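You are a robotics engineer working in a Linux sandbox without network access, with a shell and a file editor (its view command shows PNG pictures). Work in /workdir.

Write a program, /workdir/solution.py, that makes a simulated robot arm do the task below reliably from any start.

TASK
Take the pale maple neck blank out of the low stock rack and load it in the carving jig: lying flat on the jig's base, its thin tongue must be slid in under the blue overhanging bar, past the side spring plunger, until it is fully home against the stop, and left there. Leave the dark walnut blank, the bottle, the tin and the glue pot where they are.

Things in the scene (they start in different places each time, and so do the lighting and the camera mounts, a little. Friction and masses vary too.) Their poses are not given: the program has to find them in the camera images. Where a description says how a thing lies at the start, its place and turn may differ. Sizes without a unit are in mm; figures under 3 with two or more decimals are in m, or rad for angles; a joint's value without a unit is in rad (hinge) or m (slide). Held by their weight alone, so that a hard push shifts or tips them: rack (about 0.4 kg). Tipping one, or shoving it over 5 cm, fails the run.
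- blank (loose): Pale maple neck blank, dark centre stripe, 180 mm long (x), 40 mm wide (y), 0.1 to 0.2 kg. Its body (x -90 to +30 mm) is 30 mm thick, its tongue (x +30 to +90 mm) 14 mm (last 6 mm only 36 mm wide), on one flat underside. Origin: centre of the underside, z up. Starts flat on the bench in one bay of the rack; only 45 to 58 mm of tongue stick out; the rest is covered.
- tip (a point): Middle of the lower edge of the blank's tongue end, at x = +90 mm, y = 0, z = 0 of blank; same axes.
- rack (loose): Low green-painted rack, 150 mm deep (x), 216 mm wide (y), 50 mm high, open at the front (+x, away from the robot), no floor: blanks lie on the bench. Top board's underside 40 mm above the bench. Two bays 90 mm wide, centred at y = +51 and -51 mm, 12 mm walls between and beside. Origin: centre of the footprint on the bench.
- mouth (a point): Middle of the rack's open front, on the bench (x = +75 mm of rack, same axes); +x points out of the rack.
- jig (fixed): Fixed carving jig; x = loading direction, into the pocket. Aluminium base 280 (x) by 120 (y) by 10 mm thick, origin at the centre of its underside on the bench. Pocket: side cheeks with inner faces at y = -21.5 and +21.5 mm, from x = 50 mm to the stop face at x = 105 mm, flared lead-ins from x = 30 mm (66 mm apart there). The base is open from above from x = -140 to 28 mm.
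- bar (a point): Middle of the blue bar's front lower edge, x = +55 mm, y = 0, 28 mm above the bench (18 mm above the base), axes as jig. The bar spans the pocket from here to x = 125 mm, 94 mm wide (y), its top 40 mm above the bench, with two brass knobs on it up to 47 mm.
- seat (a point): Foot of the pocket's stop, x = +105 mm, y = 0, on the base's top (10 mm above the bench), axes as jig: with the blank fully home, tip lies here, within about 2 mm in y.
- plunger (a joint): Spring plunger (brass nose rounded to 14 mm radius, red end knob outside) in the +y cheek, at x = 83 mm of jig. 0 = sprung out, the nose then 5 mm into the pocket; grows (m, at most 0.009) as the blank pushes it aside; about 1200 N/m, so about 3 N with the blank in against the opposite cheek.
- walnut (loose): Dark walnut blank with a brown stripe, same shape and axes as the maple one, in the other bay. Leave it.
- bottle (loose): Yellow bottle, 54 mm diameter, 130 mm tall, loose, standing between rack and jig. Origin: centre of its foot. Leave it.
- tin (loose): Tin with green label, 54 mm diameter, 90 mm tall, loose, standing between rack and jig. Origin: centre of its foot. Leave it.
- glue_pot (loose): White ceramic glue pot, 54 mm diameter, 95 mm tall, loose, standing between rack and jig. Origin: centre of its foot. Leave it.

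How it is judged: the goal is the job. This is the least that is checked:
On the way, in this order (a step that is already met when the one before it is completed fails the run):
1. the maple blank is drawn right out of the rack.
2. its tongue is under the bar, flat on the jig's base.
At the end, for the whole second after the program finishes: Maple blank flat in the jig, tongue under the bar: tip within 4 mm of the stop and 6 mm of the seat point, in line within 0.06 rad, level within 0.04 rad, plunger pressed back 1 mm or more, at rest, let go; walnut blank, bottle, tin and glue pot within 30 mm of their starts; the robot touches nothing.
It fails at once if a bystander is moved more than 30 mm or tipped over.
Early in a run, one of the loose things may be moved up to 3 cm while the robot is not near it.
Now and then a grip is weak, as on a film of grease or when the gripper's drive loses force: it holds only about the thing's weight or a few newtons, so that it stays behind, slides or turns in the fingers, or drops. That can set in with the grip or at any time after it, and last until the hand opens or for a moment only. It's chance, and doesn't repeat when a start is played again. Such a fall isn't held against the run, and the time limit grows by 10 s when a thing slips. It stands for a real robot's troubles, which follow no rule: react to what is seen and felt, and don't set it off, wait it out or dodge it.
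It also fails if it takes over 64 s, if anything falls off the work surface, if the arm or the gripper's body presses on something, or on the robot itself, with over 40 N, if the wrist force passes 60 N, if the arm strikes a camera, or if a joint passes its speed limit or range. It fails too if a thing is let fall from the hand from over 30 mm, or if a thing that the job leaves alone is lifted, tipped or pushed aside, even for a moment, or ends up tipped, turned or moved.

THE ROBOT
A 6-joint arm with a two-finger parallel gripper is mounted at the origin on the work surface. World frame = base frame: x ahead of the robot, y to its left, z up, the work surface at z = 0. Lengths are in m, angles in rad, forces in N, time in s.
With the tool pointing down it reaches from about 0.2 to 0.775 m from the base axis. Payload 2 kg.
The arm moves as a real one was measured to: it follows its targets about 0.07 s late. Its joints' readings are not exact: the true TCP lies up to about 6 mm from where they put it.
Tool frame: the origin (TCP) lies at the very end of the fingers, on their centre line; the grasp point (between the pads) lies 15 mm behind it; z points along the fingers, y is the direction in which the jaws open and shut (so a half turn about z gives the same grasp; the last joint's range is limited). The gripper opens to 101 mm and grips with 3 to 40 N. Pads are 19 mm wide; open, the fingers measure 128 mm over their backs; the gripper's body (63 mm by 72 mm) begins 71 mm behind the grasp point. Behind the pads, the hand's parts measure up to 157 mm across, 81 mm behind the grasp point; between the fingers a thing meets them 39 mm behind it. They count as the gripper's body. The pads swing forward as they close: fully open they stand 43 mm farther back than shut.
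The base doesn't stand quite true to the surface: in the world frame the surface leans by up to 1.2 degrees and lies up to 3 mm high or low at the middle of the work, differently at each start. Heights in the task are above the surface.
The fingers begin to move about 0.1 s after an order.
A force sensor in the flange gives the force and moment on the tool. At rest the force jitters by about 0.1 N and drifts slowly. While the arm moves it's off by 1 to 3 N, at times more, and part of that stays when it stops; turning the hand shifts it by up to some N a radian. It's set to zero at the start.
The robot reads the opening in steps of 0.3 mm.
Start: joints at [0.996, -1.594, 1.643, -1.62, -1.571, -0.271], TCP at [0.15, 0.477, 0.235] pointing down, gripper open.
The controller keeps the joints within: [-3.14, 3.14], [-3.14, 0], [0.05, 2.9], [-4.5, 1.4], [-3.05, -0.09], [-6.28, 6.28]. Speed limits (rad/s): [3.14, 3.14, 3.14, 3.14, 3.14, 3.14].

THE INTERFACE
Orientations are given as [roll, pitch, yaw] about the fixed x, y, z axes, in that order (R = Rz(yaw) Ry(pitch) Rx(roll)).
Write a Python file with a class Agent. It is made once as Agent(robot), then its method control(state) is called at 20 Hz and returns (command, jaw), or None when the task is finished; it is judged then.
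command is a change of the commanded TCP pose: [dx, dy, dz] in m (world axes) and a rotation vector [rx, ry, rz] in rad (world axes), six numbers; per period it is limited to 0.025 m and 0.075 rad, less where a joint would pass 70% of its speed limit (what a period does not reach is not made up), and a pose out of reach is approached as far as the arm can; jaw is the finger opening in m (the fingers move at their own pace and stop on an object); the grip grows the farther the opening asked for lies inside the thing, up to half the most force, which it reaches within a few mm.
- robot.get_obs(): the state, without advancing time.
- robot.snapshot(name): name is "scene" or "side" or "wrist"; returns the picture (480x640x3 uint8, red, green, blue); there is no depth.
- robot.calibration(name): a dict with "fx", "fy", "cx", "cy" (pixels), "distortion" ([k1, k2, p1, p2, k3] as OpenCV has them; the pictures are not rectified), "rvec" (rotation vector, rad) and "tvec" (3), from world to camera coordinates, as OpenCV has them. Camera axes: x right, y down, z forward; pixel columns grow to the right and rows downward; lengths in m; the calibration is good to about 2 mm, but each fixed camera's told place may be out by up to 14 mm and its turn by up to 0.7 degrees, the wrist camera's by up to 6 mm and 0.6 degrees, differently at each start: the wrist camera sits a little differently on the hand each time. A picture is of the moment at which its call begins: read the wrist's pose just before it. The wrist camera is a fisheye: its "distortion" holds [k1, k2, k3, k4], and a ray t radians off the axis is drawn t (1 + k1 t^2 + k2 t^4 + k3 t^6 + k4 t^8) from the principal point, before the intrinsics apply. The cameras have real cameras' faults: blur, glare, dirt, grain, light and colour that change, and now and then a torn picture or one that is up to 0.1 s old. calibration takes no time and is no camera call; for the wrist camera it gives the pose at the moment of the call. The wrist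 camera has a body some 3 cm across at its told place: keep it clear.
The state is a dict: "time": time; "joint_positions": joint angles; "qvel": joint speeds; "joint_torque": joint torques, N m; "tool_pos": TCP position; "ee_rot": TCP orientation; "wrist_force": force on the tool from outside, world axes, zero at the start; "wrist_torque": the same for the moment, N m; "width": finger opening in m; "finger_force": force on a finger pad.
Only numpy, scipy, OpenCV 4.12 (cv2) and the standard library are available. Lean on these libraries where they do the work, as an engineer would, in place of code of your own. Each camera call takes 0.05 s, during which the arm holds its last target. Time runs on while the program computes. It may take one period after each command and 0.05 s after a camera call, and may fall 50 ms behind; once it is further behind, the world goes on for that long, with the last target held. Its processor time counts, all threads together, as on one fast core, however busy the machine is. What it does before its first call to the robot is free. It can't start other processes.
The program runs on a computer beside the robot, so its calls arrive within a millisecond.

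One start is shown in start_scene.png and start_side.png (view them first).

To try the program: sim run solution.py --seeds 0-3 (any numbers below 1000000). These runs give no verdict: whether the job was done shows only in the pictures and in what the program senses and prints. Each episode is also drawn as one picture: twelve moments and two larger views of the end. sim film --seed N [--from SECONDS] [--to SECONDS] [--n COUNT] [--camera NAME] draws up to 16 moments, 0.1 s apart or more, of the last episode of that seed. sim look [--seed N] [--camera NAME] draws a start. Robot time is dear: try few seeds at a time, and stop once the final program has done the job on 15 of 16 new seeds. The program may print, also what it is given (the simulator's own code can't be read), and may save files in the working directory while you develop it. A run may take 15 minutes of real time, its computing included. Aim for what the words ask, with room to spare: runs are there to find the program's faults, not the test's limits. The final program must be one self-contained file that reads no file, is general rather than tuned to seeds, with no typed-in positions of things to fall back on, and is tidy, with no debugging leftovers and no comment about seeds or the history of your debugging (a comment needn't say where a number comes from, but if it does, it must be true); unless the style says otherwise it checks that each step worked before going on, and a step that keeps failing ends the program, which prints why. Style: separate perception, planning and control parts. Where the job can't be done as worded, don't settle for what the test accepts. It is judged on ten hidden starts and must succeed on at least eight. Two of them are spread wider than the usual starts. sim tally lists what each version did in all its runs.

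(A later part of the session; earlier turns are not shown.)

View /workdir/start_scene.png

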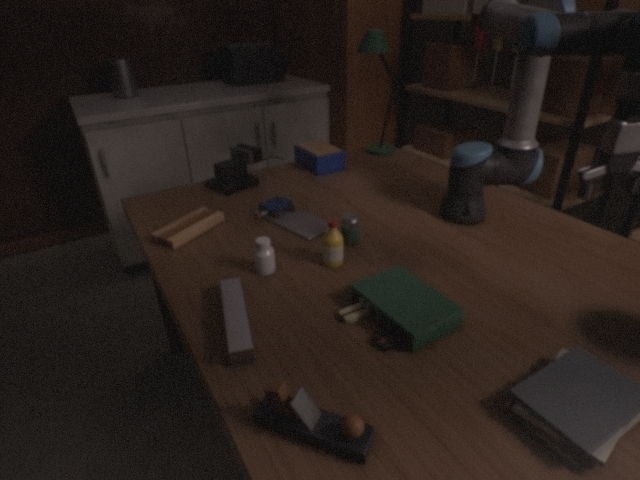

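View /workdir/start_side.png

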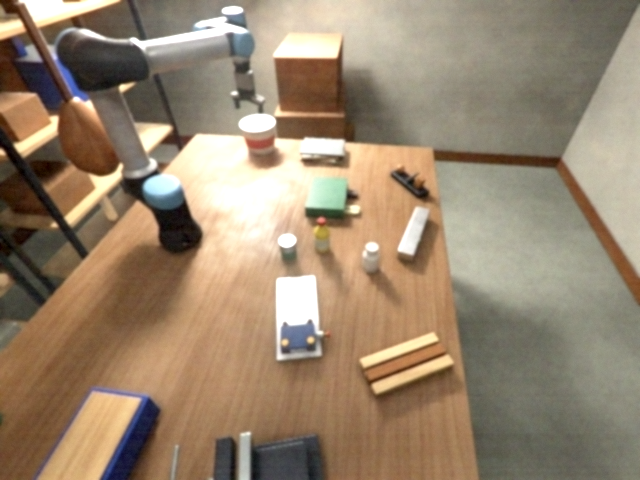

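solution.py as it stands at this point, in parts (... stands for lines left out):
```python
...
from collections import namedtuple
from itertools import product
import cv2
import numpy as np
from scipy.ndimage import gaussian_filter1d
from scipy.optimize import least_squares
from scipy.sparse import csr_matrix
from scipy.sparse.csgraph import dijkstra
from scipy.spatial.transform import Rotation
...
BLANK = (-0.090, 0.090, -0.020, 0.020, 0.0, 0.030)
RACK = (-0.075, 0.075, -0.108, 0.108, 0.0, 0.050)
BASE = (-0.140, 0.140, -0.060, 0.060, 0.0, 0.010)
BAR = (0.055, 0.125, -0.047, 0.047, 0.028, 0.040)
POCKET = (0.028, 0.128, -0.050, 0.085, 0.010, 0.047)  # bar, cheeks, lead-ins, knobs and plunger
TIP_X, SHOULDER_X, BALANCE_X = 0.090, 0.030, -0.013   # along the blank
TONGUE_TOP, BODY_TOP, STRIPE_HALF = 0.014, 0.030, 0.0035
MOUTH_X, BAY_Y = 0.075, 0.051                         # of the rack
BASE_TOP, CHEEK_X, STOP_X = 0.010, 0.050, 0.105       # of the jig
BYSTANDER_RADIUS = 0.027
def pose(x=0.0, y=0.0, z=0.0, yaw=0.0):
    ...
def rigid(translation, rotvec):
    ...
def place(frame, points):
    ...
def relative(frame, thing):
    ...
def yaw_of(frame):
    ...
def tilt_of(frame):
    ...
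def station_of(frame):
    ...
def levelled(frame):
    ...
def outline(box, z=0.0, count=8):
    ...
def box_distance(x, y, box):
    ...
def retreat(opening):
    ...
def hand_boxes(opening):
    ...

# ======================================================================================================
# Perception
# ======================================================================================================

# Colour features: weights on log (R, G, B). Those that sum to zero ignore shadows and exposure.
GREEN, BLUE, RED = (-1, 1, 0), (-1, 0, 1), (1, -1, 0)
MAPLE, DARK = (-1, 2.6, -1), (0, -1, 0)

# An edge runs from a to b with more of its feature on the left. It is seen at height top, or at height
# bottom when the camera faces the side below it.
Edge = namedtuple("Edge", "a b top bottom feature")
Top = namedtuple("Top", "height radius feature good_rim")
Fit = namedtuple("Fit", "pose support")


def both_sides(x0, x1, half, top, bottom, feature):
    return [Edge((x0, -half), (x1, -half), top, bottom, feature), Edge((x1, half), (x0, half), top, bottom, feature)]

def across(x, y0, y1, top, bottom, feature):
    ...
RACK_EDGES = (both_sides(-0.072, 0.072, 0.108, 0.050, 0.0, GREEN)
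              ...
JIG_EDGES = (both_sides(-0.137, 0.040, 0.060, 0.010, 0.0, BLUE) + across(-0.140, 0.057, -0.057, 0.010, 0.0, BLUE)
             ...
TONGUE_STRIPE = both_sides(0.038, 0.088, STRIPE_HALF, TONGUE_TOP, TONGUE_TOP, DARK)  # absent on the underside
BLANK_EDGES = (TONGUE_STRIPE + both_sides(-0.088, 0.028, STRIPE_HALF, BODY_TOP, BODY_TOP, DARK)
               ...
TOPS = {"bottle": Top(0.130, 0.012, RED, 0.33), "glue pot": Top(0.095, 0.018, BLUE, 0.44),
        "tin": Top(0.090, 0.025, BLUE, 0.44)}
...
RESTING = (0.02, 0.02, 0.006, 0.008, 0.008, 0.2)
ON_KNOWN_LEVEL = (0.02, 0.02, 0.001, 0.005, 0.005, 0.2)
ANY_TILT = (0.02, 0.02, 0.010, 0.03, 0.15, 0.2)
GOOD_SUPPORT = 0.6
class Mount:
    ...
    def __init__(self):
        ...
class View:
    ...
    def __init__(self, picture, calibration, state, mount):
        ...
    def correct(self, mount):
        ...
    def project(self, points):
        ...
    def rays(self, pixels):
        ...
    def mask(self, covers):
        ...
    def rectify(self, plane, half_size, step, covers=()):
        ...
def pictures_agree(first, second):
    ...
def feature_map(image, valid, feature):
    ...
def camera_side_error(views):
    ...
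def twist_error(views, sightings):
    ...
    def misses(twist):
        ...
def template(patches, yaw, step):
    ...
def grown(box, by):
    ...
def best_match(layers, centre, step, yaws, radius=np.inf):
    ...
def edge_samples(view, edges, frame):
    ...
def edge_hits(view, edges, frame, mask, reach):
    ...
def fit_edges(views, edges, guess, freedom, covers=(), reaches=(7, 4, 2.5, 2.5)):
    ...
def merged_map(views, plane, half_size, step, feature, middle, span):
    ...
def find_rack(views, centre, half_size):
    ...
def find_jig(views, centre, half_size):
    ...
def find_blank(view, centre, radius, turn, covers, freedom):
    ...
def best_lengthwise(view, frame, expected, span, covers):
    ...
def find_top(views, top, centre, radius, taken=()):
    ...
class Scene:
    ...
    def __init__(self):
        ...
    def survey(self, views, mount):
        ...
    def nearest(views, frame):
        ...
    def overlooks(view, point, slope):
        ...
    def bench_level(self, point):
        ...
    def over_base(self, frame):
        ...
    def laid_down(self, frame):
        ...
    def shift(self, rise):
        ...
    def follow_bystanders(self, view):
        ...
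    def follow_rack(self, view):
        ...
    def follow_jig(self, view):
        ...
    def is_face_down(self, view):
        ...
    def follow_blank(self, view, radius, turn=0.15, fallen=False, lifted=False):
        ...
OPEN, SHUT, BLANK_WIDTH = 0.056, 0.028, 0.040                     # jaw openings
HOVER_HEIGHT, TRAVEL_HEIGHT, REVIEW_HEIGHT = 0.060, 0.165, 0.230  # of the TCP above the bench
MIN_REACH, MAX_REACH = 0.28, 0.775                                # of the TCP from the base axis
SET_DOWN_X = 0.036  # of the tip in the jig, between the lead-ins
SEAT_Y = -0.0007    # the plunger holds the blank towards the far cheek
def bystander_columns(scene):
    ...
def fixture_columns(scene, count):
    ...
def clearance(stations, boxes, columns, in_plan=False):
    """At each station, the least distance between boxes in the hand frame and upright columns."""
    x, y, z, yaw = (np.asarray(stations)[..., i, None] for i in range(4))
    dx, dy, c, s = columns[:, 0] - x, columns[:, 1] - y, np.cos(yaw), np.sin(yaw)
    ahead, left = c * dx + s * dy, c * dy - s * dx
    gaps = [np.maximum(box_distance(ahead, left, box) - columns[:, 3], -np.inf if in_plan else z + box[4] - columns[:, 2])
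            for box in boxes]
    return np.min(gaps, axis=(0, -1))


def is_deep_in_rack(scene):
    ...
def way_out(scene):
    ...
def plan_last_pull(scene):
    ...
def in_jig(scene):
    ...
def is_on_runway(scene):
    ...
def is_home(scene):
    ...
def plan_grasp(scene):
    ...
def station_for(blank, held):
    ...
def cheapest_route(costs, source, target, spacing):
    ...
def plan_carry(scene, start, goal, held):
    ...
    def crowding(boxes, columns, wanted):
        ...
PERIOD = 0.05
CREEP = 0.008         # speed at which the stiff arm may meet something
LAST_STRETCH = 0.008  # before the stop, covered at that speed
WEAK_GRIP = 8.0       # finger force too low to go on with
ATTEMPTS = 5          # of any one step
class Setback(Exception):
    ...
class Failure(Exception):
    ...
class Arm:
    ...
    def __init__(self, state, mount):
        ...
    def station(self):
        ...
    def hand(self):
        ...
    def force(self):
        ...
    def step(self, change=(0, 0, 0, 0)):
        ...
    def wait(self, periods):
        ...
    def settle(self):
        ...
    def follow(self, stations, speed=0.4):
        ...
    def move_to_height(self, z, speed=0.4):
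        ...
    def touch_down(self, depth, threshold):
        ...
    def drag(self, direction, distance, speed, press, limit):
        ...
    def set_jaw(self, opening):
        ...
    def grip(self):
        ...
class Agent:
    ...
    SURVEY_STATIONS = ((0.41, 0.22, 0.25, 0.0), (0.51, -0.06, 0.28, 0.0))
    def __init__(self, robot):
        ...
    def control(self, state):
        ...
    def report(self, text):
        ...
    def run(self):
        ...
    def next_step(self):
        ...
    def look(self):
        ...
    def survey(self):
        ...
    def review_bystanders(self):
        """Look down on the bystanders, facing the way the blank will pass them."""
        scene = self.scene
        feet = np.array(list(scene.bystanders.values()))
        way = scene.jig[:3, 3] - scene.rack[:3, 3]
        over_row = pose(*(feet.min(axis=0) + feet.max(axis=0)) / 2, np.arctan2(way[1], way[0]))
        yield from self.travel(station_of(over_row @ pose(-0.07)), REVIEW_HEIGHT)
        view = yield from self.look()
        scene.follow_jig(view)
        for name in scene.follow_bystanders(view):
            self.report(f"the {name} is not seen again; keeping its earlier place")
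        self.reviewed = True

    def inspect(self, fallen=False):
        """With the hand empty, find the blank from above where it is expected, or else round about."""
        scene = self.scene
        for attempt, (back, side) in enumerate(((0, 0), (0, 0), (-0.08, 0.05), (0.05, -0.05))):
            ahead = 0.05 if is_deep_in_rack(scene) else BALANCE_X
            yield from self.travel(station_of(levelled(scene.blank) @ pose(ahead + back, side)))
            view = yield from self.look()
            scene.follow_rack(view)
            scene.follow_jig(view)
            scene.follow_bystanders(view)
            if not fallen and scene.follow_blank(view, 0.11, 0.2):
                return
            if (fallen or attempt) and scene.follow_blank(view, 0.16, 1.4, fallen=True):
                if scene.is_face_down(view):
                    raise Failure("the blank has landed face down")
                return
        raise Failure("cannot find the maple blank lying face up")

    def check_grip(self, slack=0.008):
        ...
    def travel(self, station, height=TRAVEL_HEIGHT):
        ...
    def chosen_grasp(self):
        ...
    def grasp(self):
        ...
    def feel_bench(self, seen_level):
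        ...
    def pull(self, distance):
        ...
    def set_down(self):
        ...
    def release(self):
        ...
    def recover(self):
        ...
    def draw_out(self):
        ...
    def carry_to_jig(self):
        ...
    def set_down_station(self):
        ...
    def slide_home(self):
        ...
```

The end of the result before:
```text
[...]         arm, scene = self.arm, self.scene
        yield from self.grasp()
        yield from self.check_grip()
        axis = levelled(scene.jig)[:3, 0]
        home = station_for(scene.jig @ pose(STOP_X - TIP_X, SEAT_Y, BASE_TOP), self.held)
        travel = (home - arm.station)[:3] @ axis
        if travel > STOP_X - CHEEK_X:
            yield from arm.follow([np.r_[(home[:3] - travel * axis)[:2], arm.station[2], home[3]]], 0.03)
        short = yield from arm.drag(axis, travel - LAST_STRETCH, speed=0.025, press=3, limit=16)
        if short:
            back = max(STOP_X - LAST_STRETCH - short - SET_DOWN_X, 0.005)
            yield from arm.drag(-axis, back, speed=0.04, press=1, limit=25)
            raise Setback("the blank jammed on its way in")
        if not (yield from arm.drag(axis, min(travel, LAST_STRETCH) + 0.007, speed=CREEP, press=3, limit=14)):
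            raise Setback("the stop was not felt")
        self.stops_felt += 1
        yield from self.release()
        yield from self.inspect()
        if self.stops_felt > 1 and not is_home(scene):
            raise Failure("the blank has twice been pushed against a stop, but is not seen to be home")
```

```bash
cd /workdir; python3 - <<'E'
s=open('solution.py').read()
def rep(a,b):
    global s
    assert s.count(a)==1,a
    s=s.replace(a,b)
rep('''            view = yield from self.look()
            scene.follow_bystanders(view)
            before = scene.blank
''','''            view = yield from self.look()
            before = scene.blank
''')
rep('''    gaps = [np.maximum(box_distance(ahead, left, box) - columns[:, 3], -np.inf if in_plan else z + box[4] - columns[:, 2])
            for box in boxes]
''','''    gaps = [box_distance(ahead, left, box) - columns[:, 3] for box in boxes]
    if not in_plan:
        gaps = [np.maximum(gap, z + box[4] - columns[:, 2]) for gap, box in zip(gaps, boxes)]
''')
rep('''MAPLE, DARK = (-1, 2.6, -1), (0, -1, 0)
''','''MAPLE, DARK = (-1, 2.6, -1), (0, -1, 0)
''')
rep('''Top = namedtuple("Top"''','''# A bystander is known by its round top; good_rim is the share of the rim that must show.
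Top = namedtuple("Top"''')
open('solution.py','w').write(s)
E
sim run solution.py --seeds 100-107
```

```text
seed 100: ran (37.53 s, 1.03 s of it while the program computed)
  peaks (forces smoothed over 0.04 s; joint_speed as a share of its limit): {'wrist_N': 20.86, 'joint_speed': 0.33}
  printed:
      5.8 s  draw_out
     14.1 s  carry_to_jig
     29.7 s  slide_home
     36.0 s  done: the tip is seen 0.4 mm from the stop
seed 101: ran (35.64 s, 1.04 s of it while the program computed)
  peaks (forces smoothed over 0.04 s; joint_speed as a share of its limit): {'wrist_N': 16.25, 'joint_speed': 0.31}
  printed:
      5.6 s  draw_out
     13.6 s  carry_to_jig
     27.8 s  slide_home
     34.2 s  done: the tip is seen 0.6 mm from the stop
seed 102: ran (40.08 s, 0.93 s of it while the program computed)
  peaks (forces smoothed over 0.04 s; joint_speed as a share of its limit): {'wrist_N': 21.48, 'joint_speed': 0.38}
  printed:
      5.4 s  draw_out
     12.5 s  carry_to_jig
     29.0 s  slide_home
     38.6 s  done: the tip is seen 1.9 mm from the stop
seed 103: ran (35.43 s, 0.93 s of it while the program computed)
  peaks (forces smoothed over 0.04 s; joint_speed as a share of its limit): {'wrist_N': 17.06, 'joint_speed': 0.28}
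  printed:
      5.4 s  draw_out
     13.3 s  carry_to_jig
     27.7 s  slide_home
     34.0 s  done: the tip is seen 0.0 mm from the stop
seed 104: ran (38.72 s, 1.42 s of it while the program computed)
  peaks (forces smoothed over 0.04 s; joint_speed as a share of its limit): {'wrist_N': 18.0, 'joint_speed': 0.29}
  printed:
      6.0 s  draw_out
     14.4 s  carry_to_jig
     30.7 s  slide_home
     37.2 s  done: the tip is seen 1.4 mm from the stop
seed 105: ran (37.64 s, 0.94 s of it while the program computed)
  peaks (forces smoothed over 0.04 s; joint_speed as a share of its limit): {'wrist_N': 18.76, 'joint_speed': 0.31}
  printed:
      5.7 s  draw_out
     13.7 s  carry_to_jig
     29.9 s  slide_home
     36.2 s  done: the tip is seen -0.4 mm from the stop
seed 106: ran (38.19 s, 0.89 s of it while the program computed)
  peaks (forces smoothed over 0.04 s; joint_speed as a share of its limit): {'wrist_N': 21.28, 'joint_speed': 0.3}
  printed:
      5.6 s  draw_out
     13.5 s  carry_to_jig
     30.2 s  slide_home
     36.7 s  done: the tip is seen 0.6 mm from the stop
seed 107: ran (38.88 s, 1.27 s of it while the program computed)
  peaks (forces smoothed over 0.04 s; joint_speed as a share of its limit): {'wrist_N': 20.48, 'joint_speed': 0.31}
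  printed:
      6.1 s  draw_out
     14.0 s  carry_to_jig
     31.0 s  slide_home
     37.4 s  done: the tip is seen -1.6 mm from the stop
seed 100 drawn, picture: /workdir/pics/film_32_100.png
seed 101 drawn, picture: /workdir/pics/film_32_101.png
seed 102 drawn, picture: /workdir/pics/film_32_102.png
seed 103 drawn, picture: /workdir/pics/film_32_103.png
seed 104 drawn, picture: /workdir/pics/film_32_104.png
seed 105 drawn, picture: /workdir/pics/film_32_105.png
seed 106 drawn, picture: /workdir/pics/film_32_106.png
seed 107 drawn, picture: /workdir/pics/film_32_107.png
8 run
```

View /workdir/pics/film_32_102.png

```bash
cd /workdir; cat > dev/ends.py <<'E'
import sys,glob,cv2,numpy as np
o=[]
for s in sys.argv[1:]:
    im=cv2.imread(sorted(glob.glob(f'pics/film_*_{s}.png'))[-1])
    a,b=im[0:225,0:300],im[450:675,900:1200]
    z=lambda x:cv2.resize(x[70:180,70:260],None,fx=2.4,fy=2.4,interpolation=cv2.INTER_CUBIC)
    d=z(np.clip(cv2.absdiff(a,b).astype(int)*4,0,255).astype(np.uint8))
    w=cv2.resize(im[815:935,240:360],(264,264),interpolation=cv2.INTER_CUBIC)
    r=np.hstack([d,w]); cv2.putText(r,s,(5,255),0,.7,(0,255,0),2); o.append(r)
cv2.imwrite('dev/a.png',np.vstack([np.hstack(o[i:i+2]) for i in range(0,len(o),2)]))
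E
python3 dev/ends.py 100 101 102 103 104 105 106 107
```

View /workdir/dev/a.png

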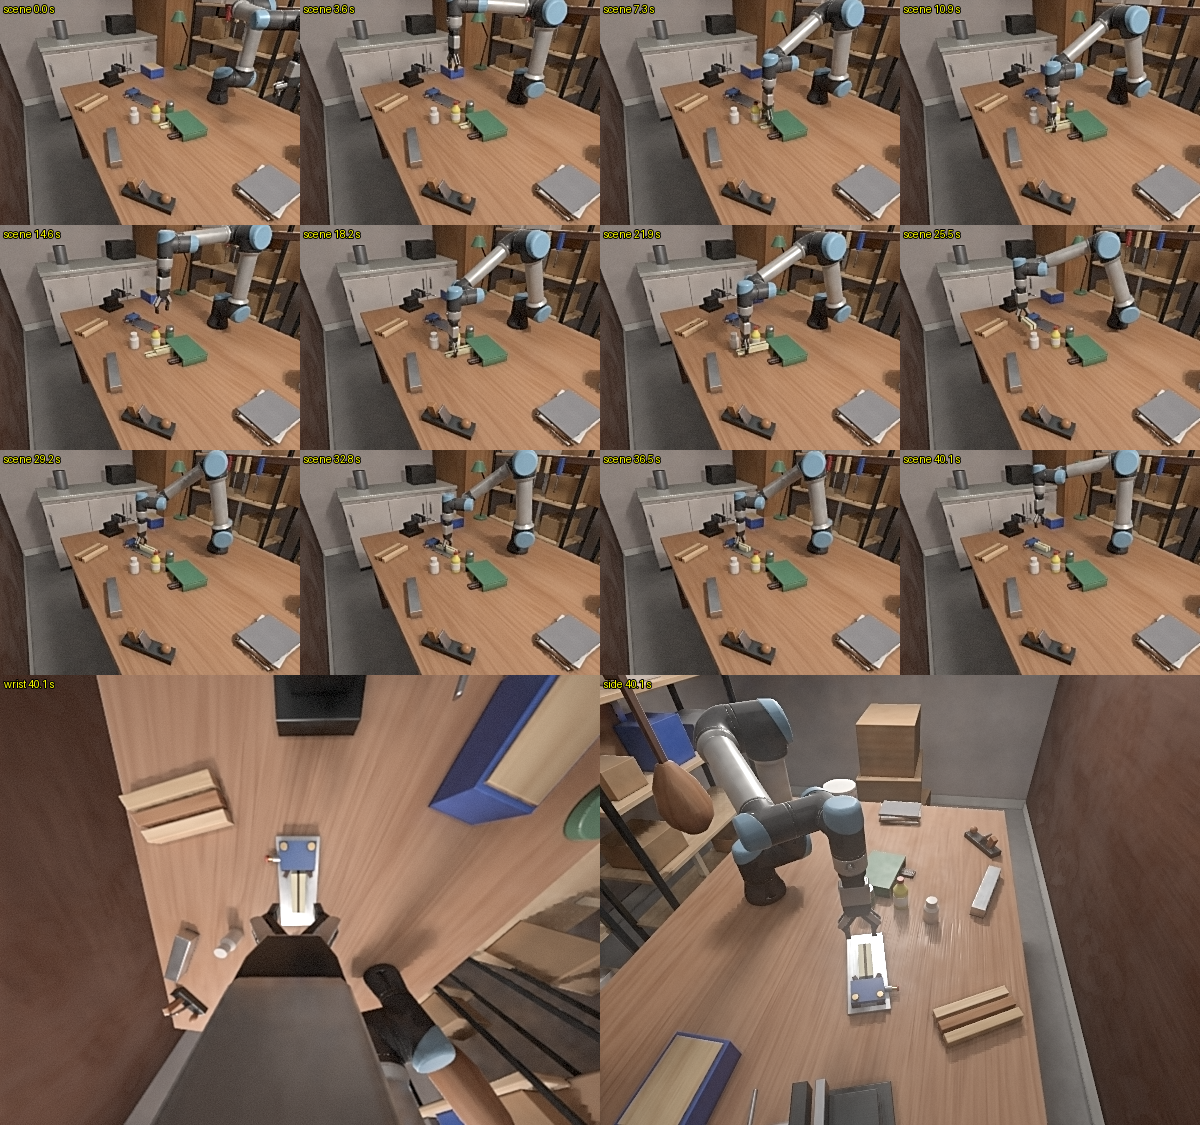

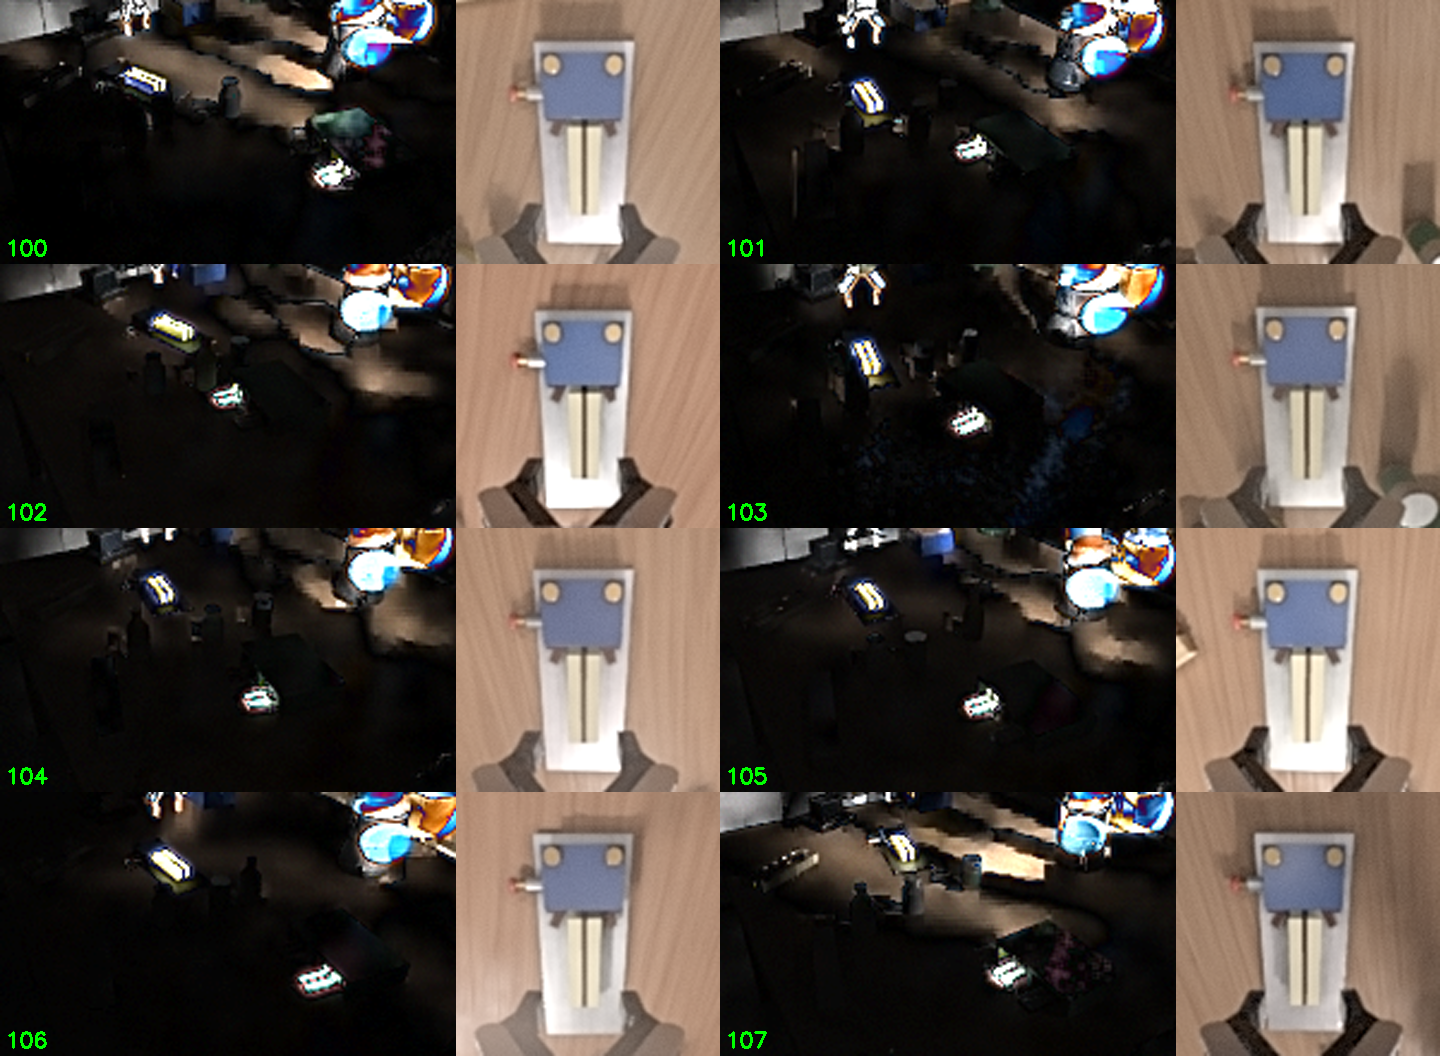

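```bash
cd /workdir; sim run solution.py --seeds 108-115 | grep -v drawn; python3 dev/ends.py 108 109 110 111 112 113 114 115
```

View /workdir/dev/a.png

```text
seed 108: ran (38.18 s, 0.98 s of it while the program computed)
  peaks (forces smoothed over 0.04 s; joint_speed as a share of its limit): {'wrist_N': 18.18, 'joint_speed': 0.37}
  printed:
      5.5 s  draw_out
     13.3 s  carry_to_jig
     30.3 s  slide_home
     36.7 s  done: the tip is seen 1.6 mm from the stop
seed 109: ran (39.48 s, 1.02 s of it while the program computed)
  peaks (forces smoothed over 0.04 s; joint_speed as a share of its limit): {'wrist_N': 21.19, 'joint_speed': 0.34}
  printed:
      5.6 s  draw_out
     13.5 s  carry_to_jig
     31.7 s  slide_home
     38.0 s  done: the tip is seen -2.1 mm from the stop
seed 110: ran (40.09 s, 0.94 s of it while the program computed)
  peaks (forces smoothed over 0.04 s; joint_speed as a share of its limit): {'wrist_N': 17.47, 'joint_speed': 0.3}
  printed:
      5.5 s  draw_out
     14.0 s  carry_to_jig
     20.8 s  setback: the grip is weak
     22.3 s  carry_to_jig
     32.6 s  slide_home
     38.6 s  done: the tip is seen 1.0 mm from the stop
seed 111: ran (38.33 s, 0.98 s of it while the program computed)
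  peaks (forces smoothed over 0.04 s; joint_speed as a share of its limit): {'wrist_N': 20.58, 'joint_speed': 0.33}
  printed:
      5.3 s  draw_out
     13.4 s  carry_to_jig
     30.5 s  slide_home
     36.9 s  done: the tip is seen -0.1 mm from the stop
seed 112: ran (34.76 s, 0.86 s of it while the program computed)
  peaks (forces smoothed over 0.04 s; joint_speed as a share of its limit): {'wrist_N': 16.38, 'joint_speed': 0.31}
  printed:
      5.4 s  draw_out
     13.6 s  carry_to_jig
     27.0 s  slide_home
     33.3 s  done: the tip is seen -0.3 mm from the stop
seed 113: ran (37.38 s, 0.92 s of it while the program computed)
  peaks (forces smoothed over 0.04 s; joint_speed as a share of its limit): {'wrist_N': 19.6, 'joint_speed': 0.28}
  printed:
      5.8 s  draw_out
     13.9 s  carry_to_jig
     29.5 s  slide_home
     35.9 s  done: the tip is seen 1.5 mm from the stop
seed 114: ran (36.65 s, 0.95 s of it while the program computed)
  peaks (forces smoothed over 0.04 s; joint_speed as a share of its limit): {'wrist_N': 22.78, 'joint_speed': 0.3}
  printed:
      5.6 s  draw_out
     13.1 s  carry_to_jig
     28.9 s  slide_home
     35.2 s  done: the tip is seen -1.3 mm from the stop
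seed 115: ran (38.36 s, 0.96 s of it while the program computed)
  peaks (forces smoothed over 0.04 s; joint_speed as a share of its limit): {'wrist_N': 18.25, 'joint_speed': 0.35}
  printed:
      5.7 s  draw_out
     12.9 s  carry_to_jig
     30.6 s  slide_home
     36.9 s  done: the tip is seen -0.7 mm from the stop
8 run
```

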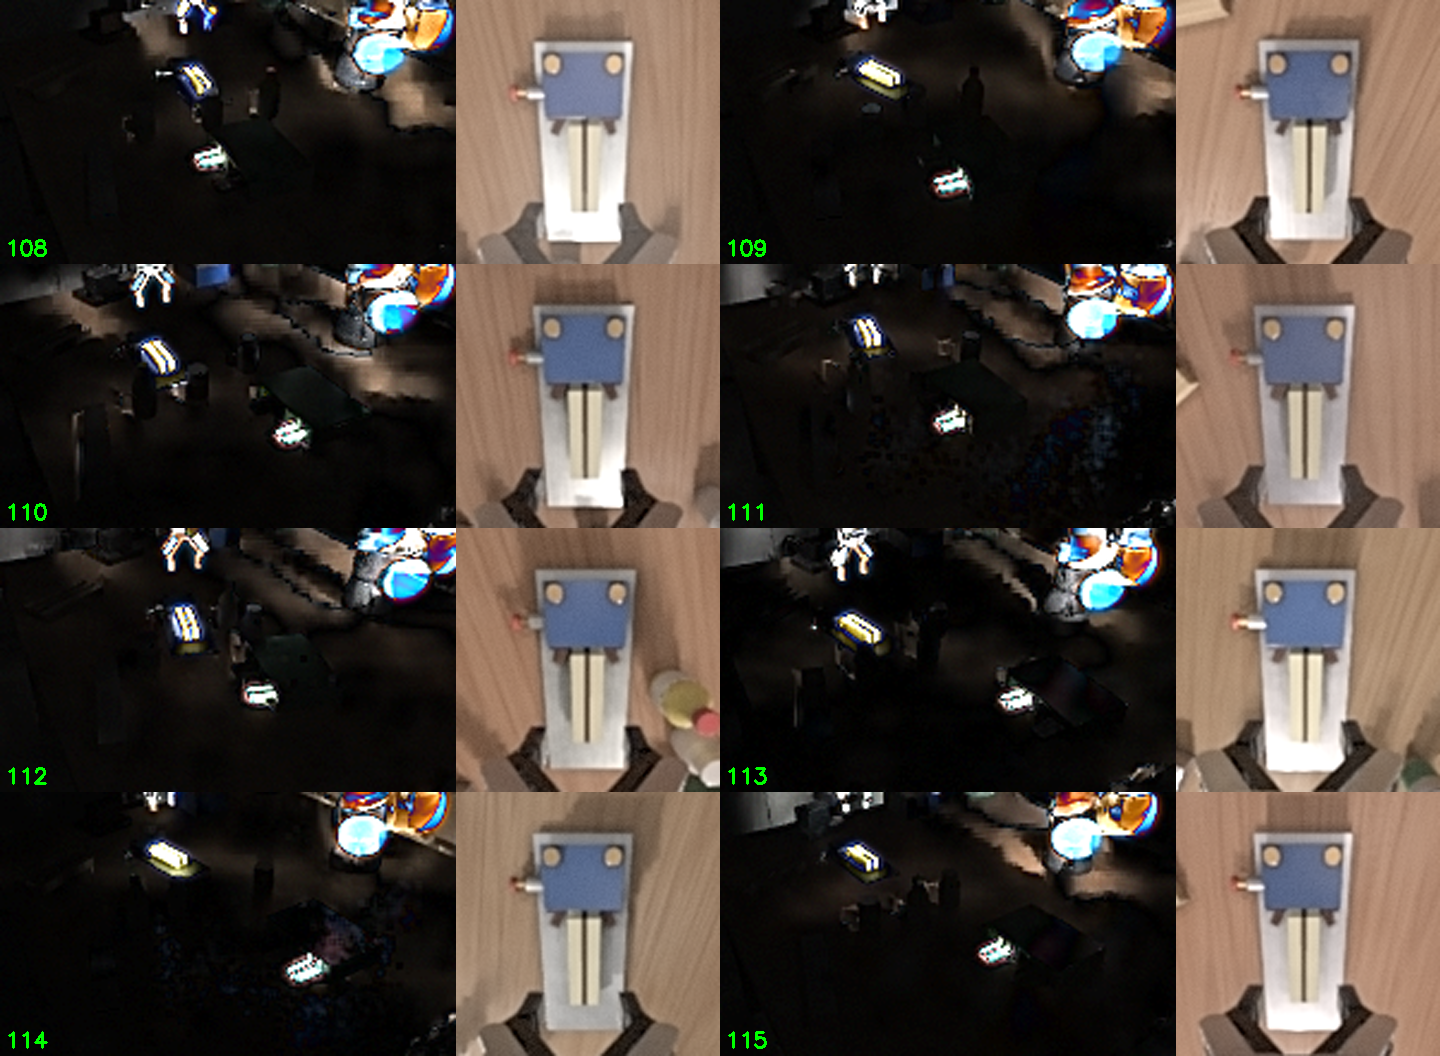

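```bash
cd /workdir; python3 - <<'E'
import re,ast
s=open('solution.py').read(); t=ast.parse(s)
names={n.name for n in ast.walk(t) if isinstance(n,(ast.FunctionDef,ast.ClassDef))}|set(re.findall(r'\b[A-Z][A-Z_]{2,}\b',s))
print('used once:',[n for n in names if len(re.findall(r'\b'+n+r'\b',s))<2]); print(len(s.splitlines()),'lines; seed/open:',re.findall(r'seed|open\(|pickle',s))
E
sim tally | tail -20
```

```text
used once: ['Agent', 'BORDER_REPLICATE', 'INTER_AREA', 'MORPH_BLACKHAT', 'TM_CCOEFF_NORMED', 'BORDER_CONSTANT', 'control']
1113 lines; seed/open: []
version 1, dev/probe1.py: 3 runs, on seeds 0-2; peak wrist force 2 N, highest fall 0 mm, largest shift of a thing to be left alone 0 mm
version 2, dev/probe2.py: 1 runs, on seeds 3; peak wrist force 27 N, highest fall 0 mm, largest shift of a thing to be left alone 0 mm
version 3, dev/rec.py: 8 runs, on seeds 0-7; peak wrist force 21 N, highest fall 0 mm, largest shift of a thing to be left alone 0 mm
version 4, dev/drop.py: 4 runs, on seeds 8-11; peak wrist force 24 N, highest fall 79 mm, largest shift of a thing to be left alone 0 mm
version 5, dev/drop2.py: 4 runs, on seeds 12-15; peak wrist force 21 N, highest fall 69 mm, largest shift of a thing to be left alone 0 mm
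version 6, dev/rec.py: 4 runs, on seeds 9,16-18; peak wrist force 21 N, highest fall 0 mm, largest shift of a thing to be left alone 0 mm
version 7, solution.py as it stands: 16 runs, on seeds 100-115; peak wrist force 23 N, highest fall 0 mm, largest shift of a thing to be left alone 0 mm
```

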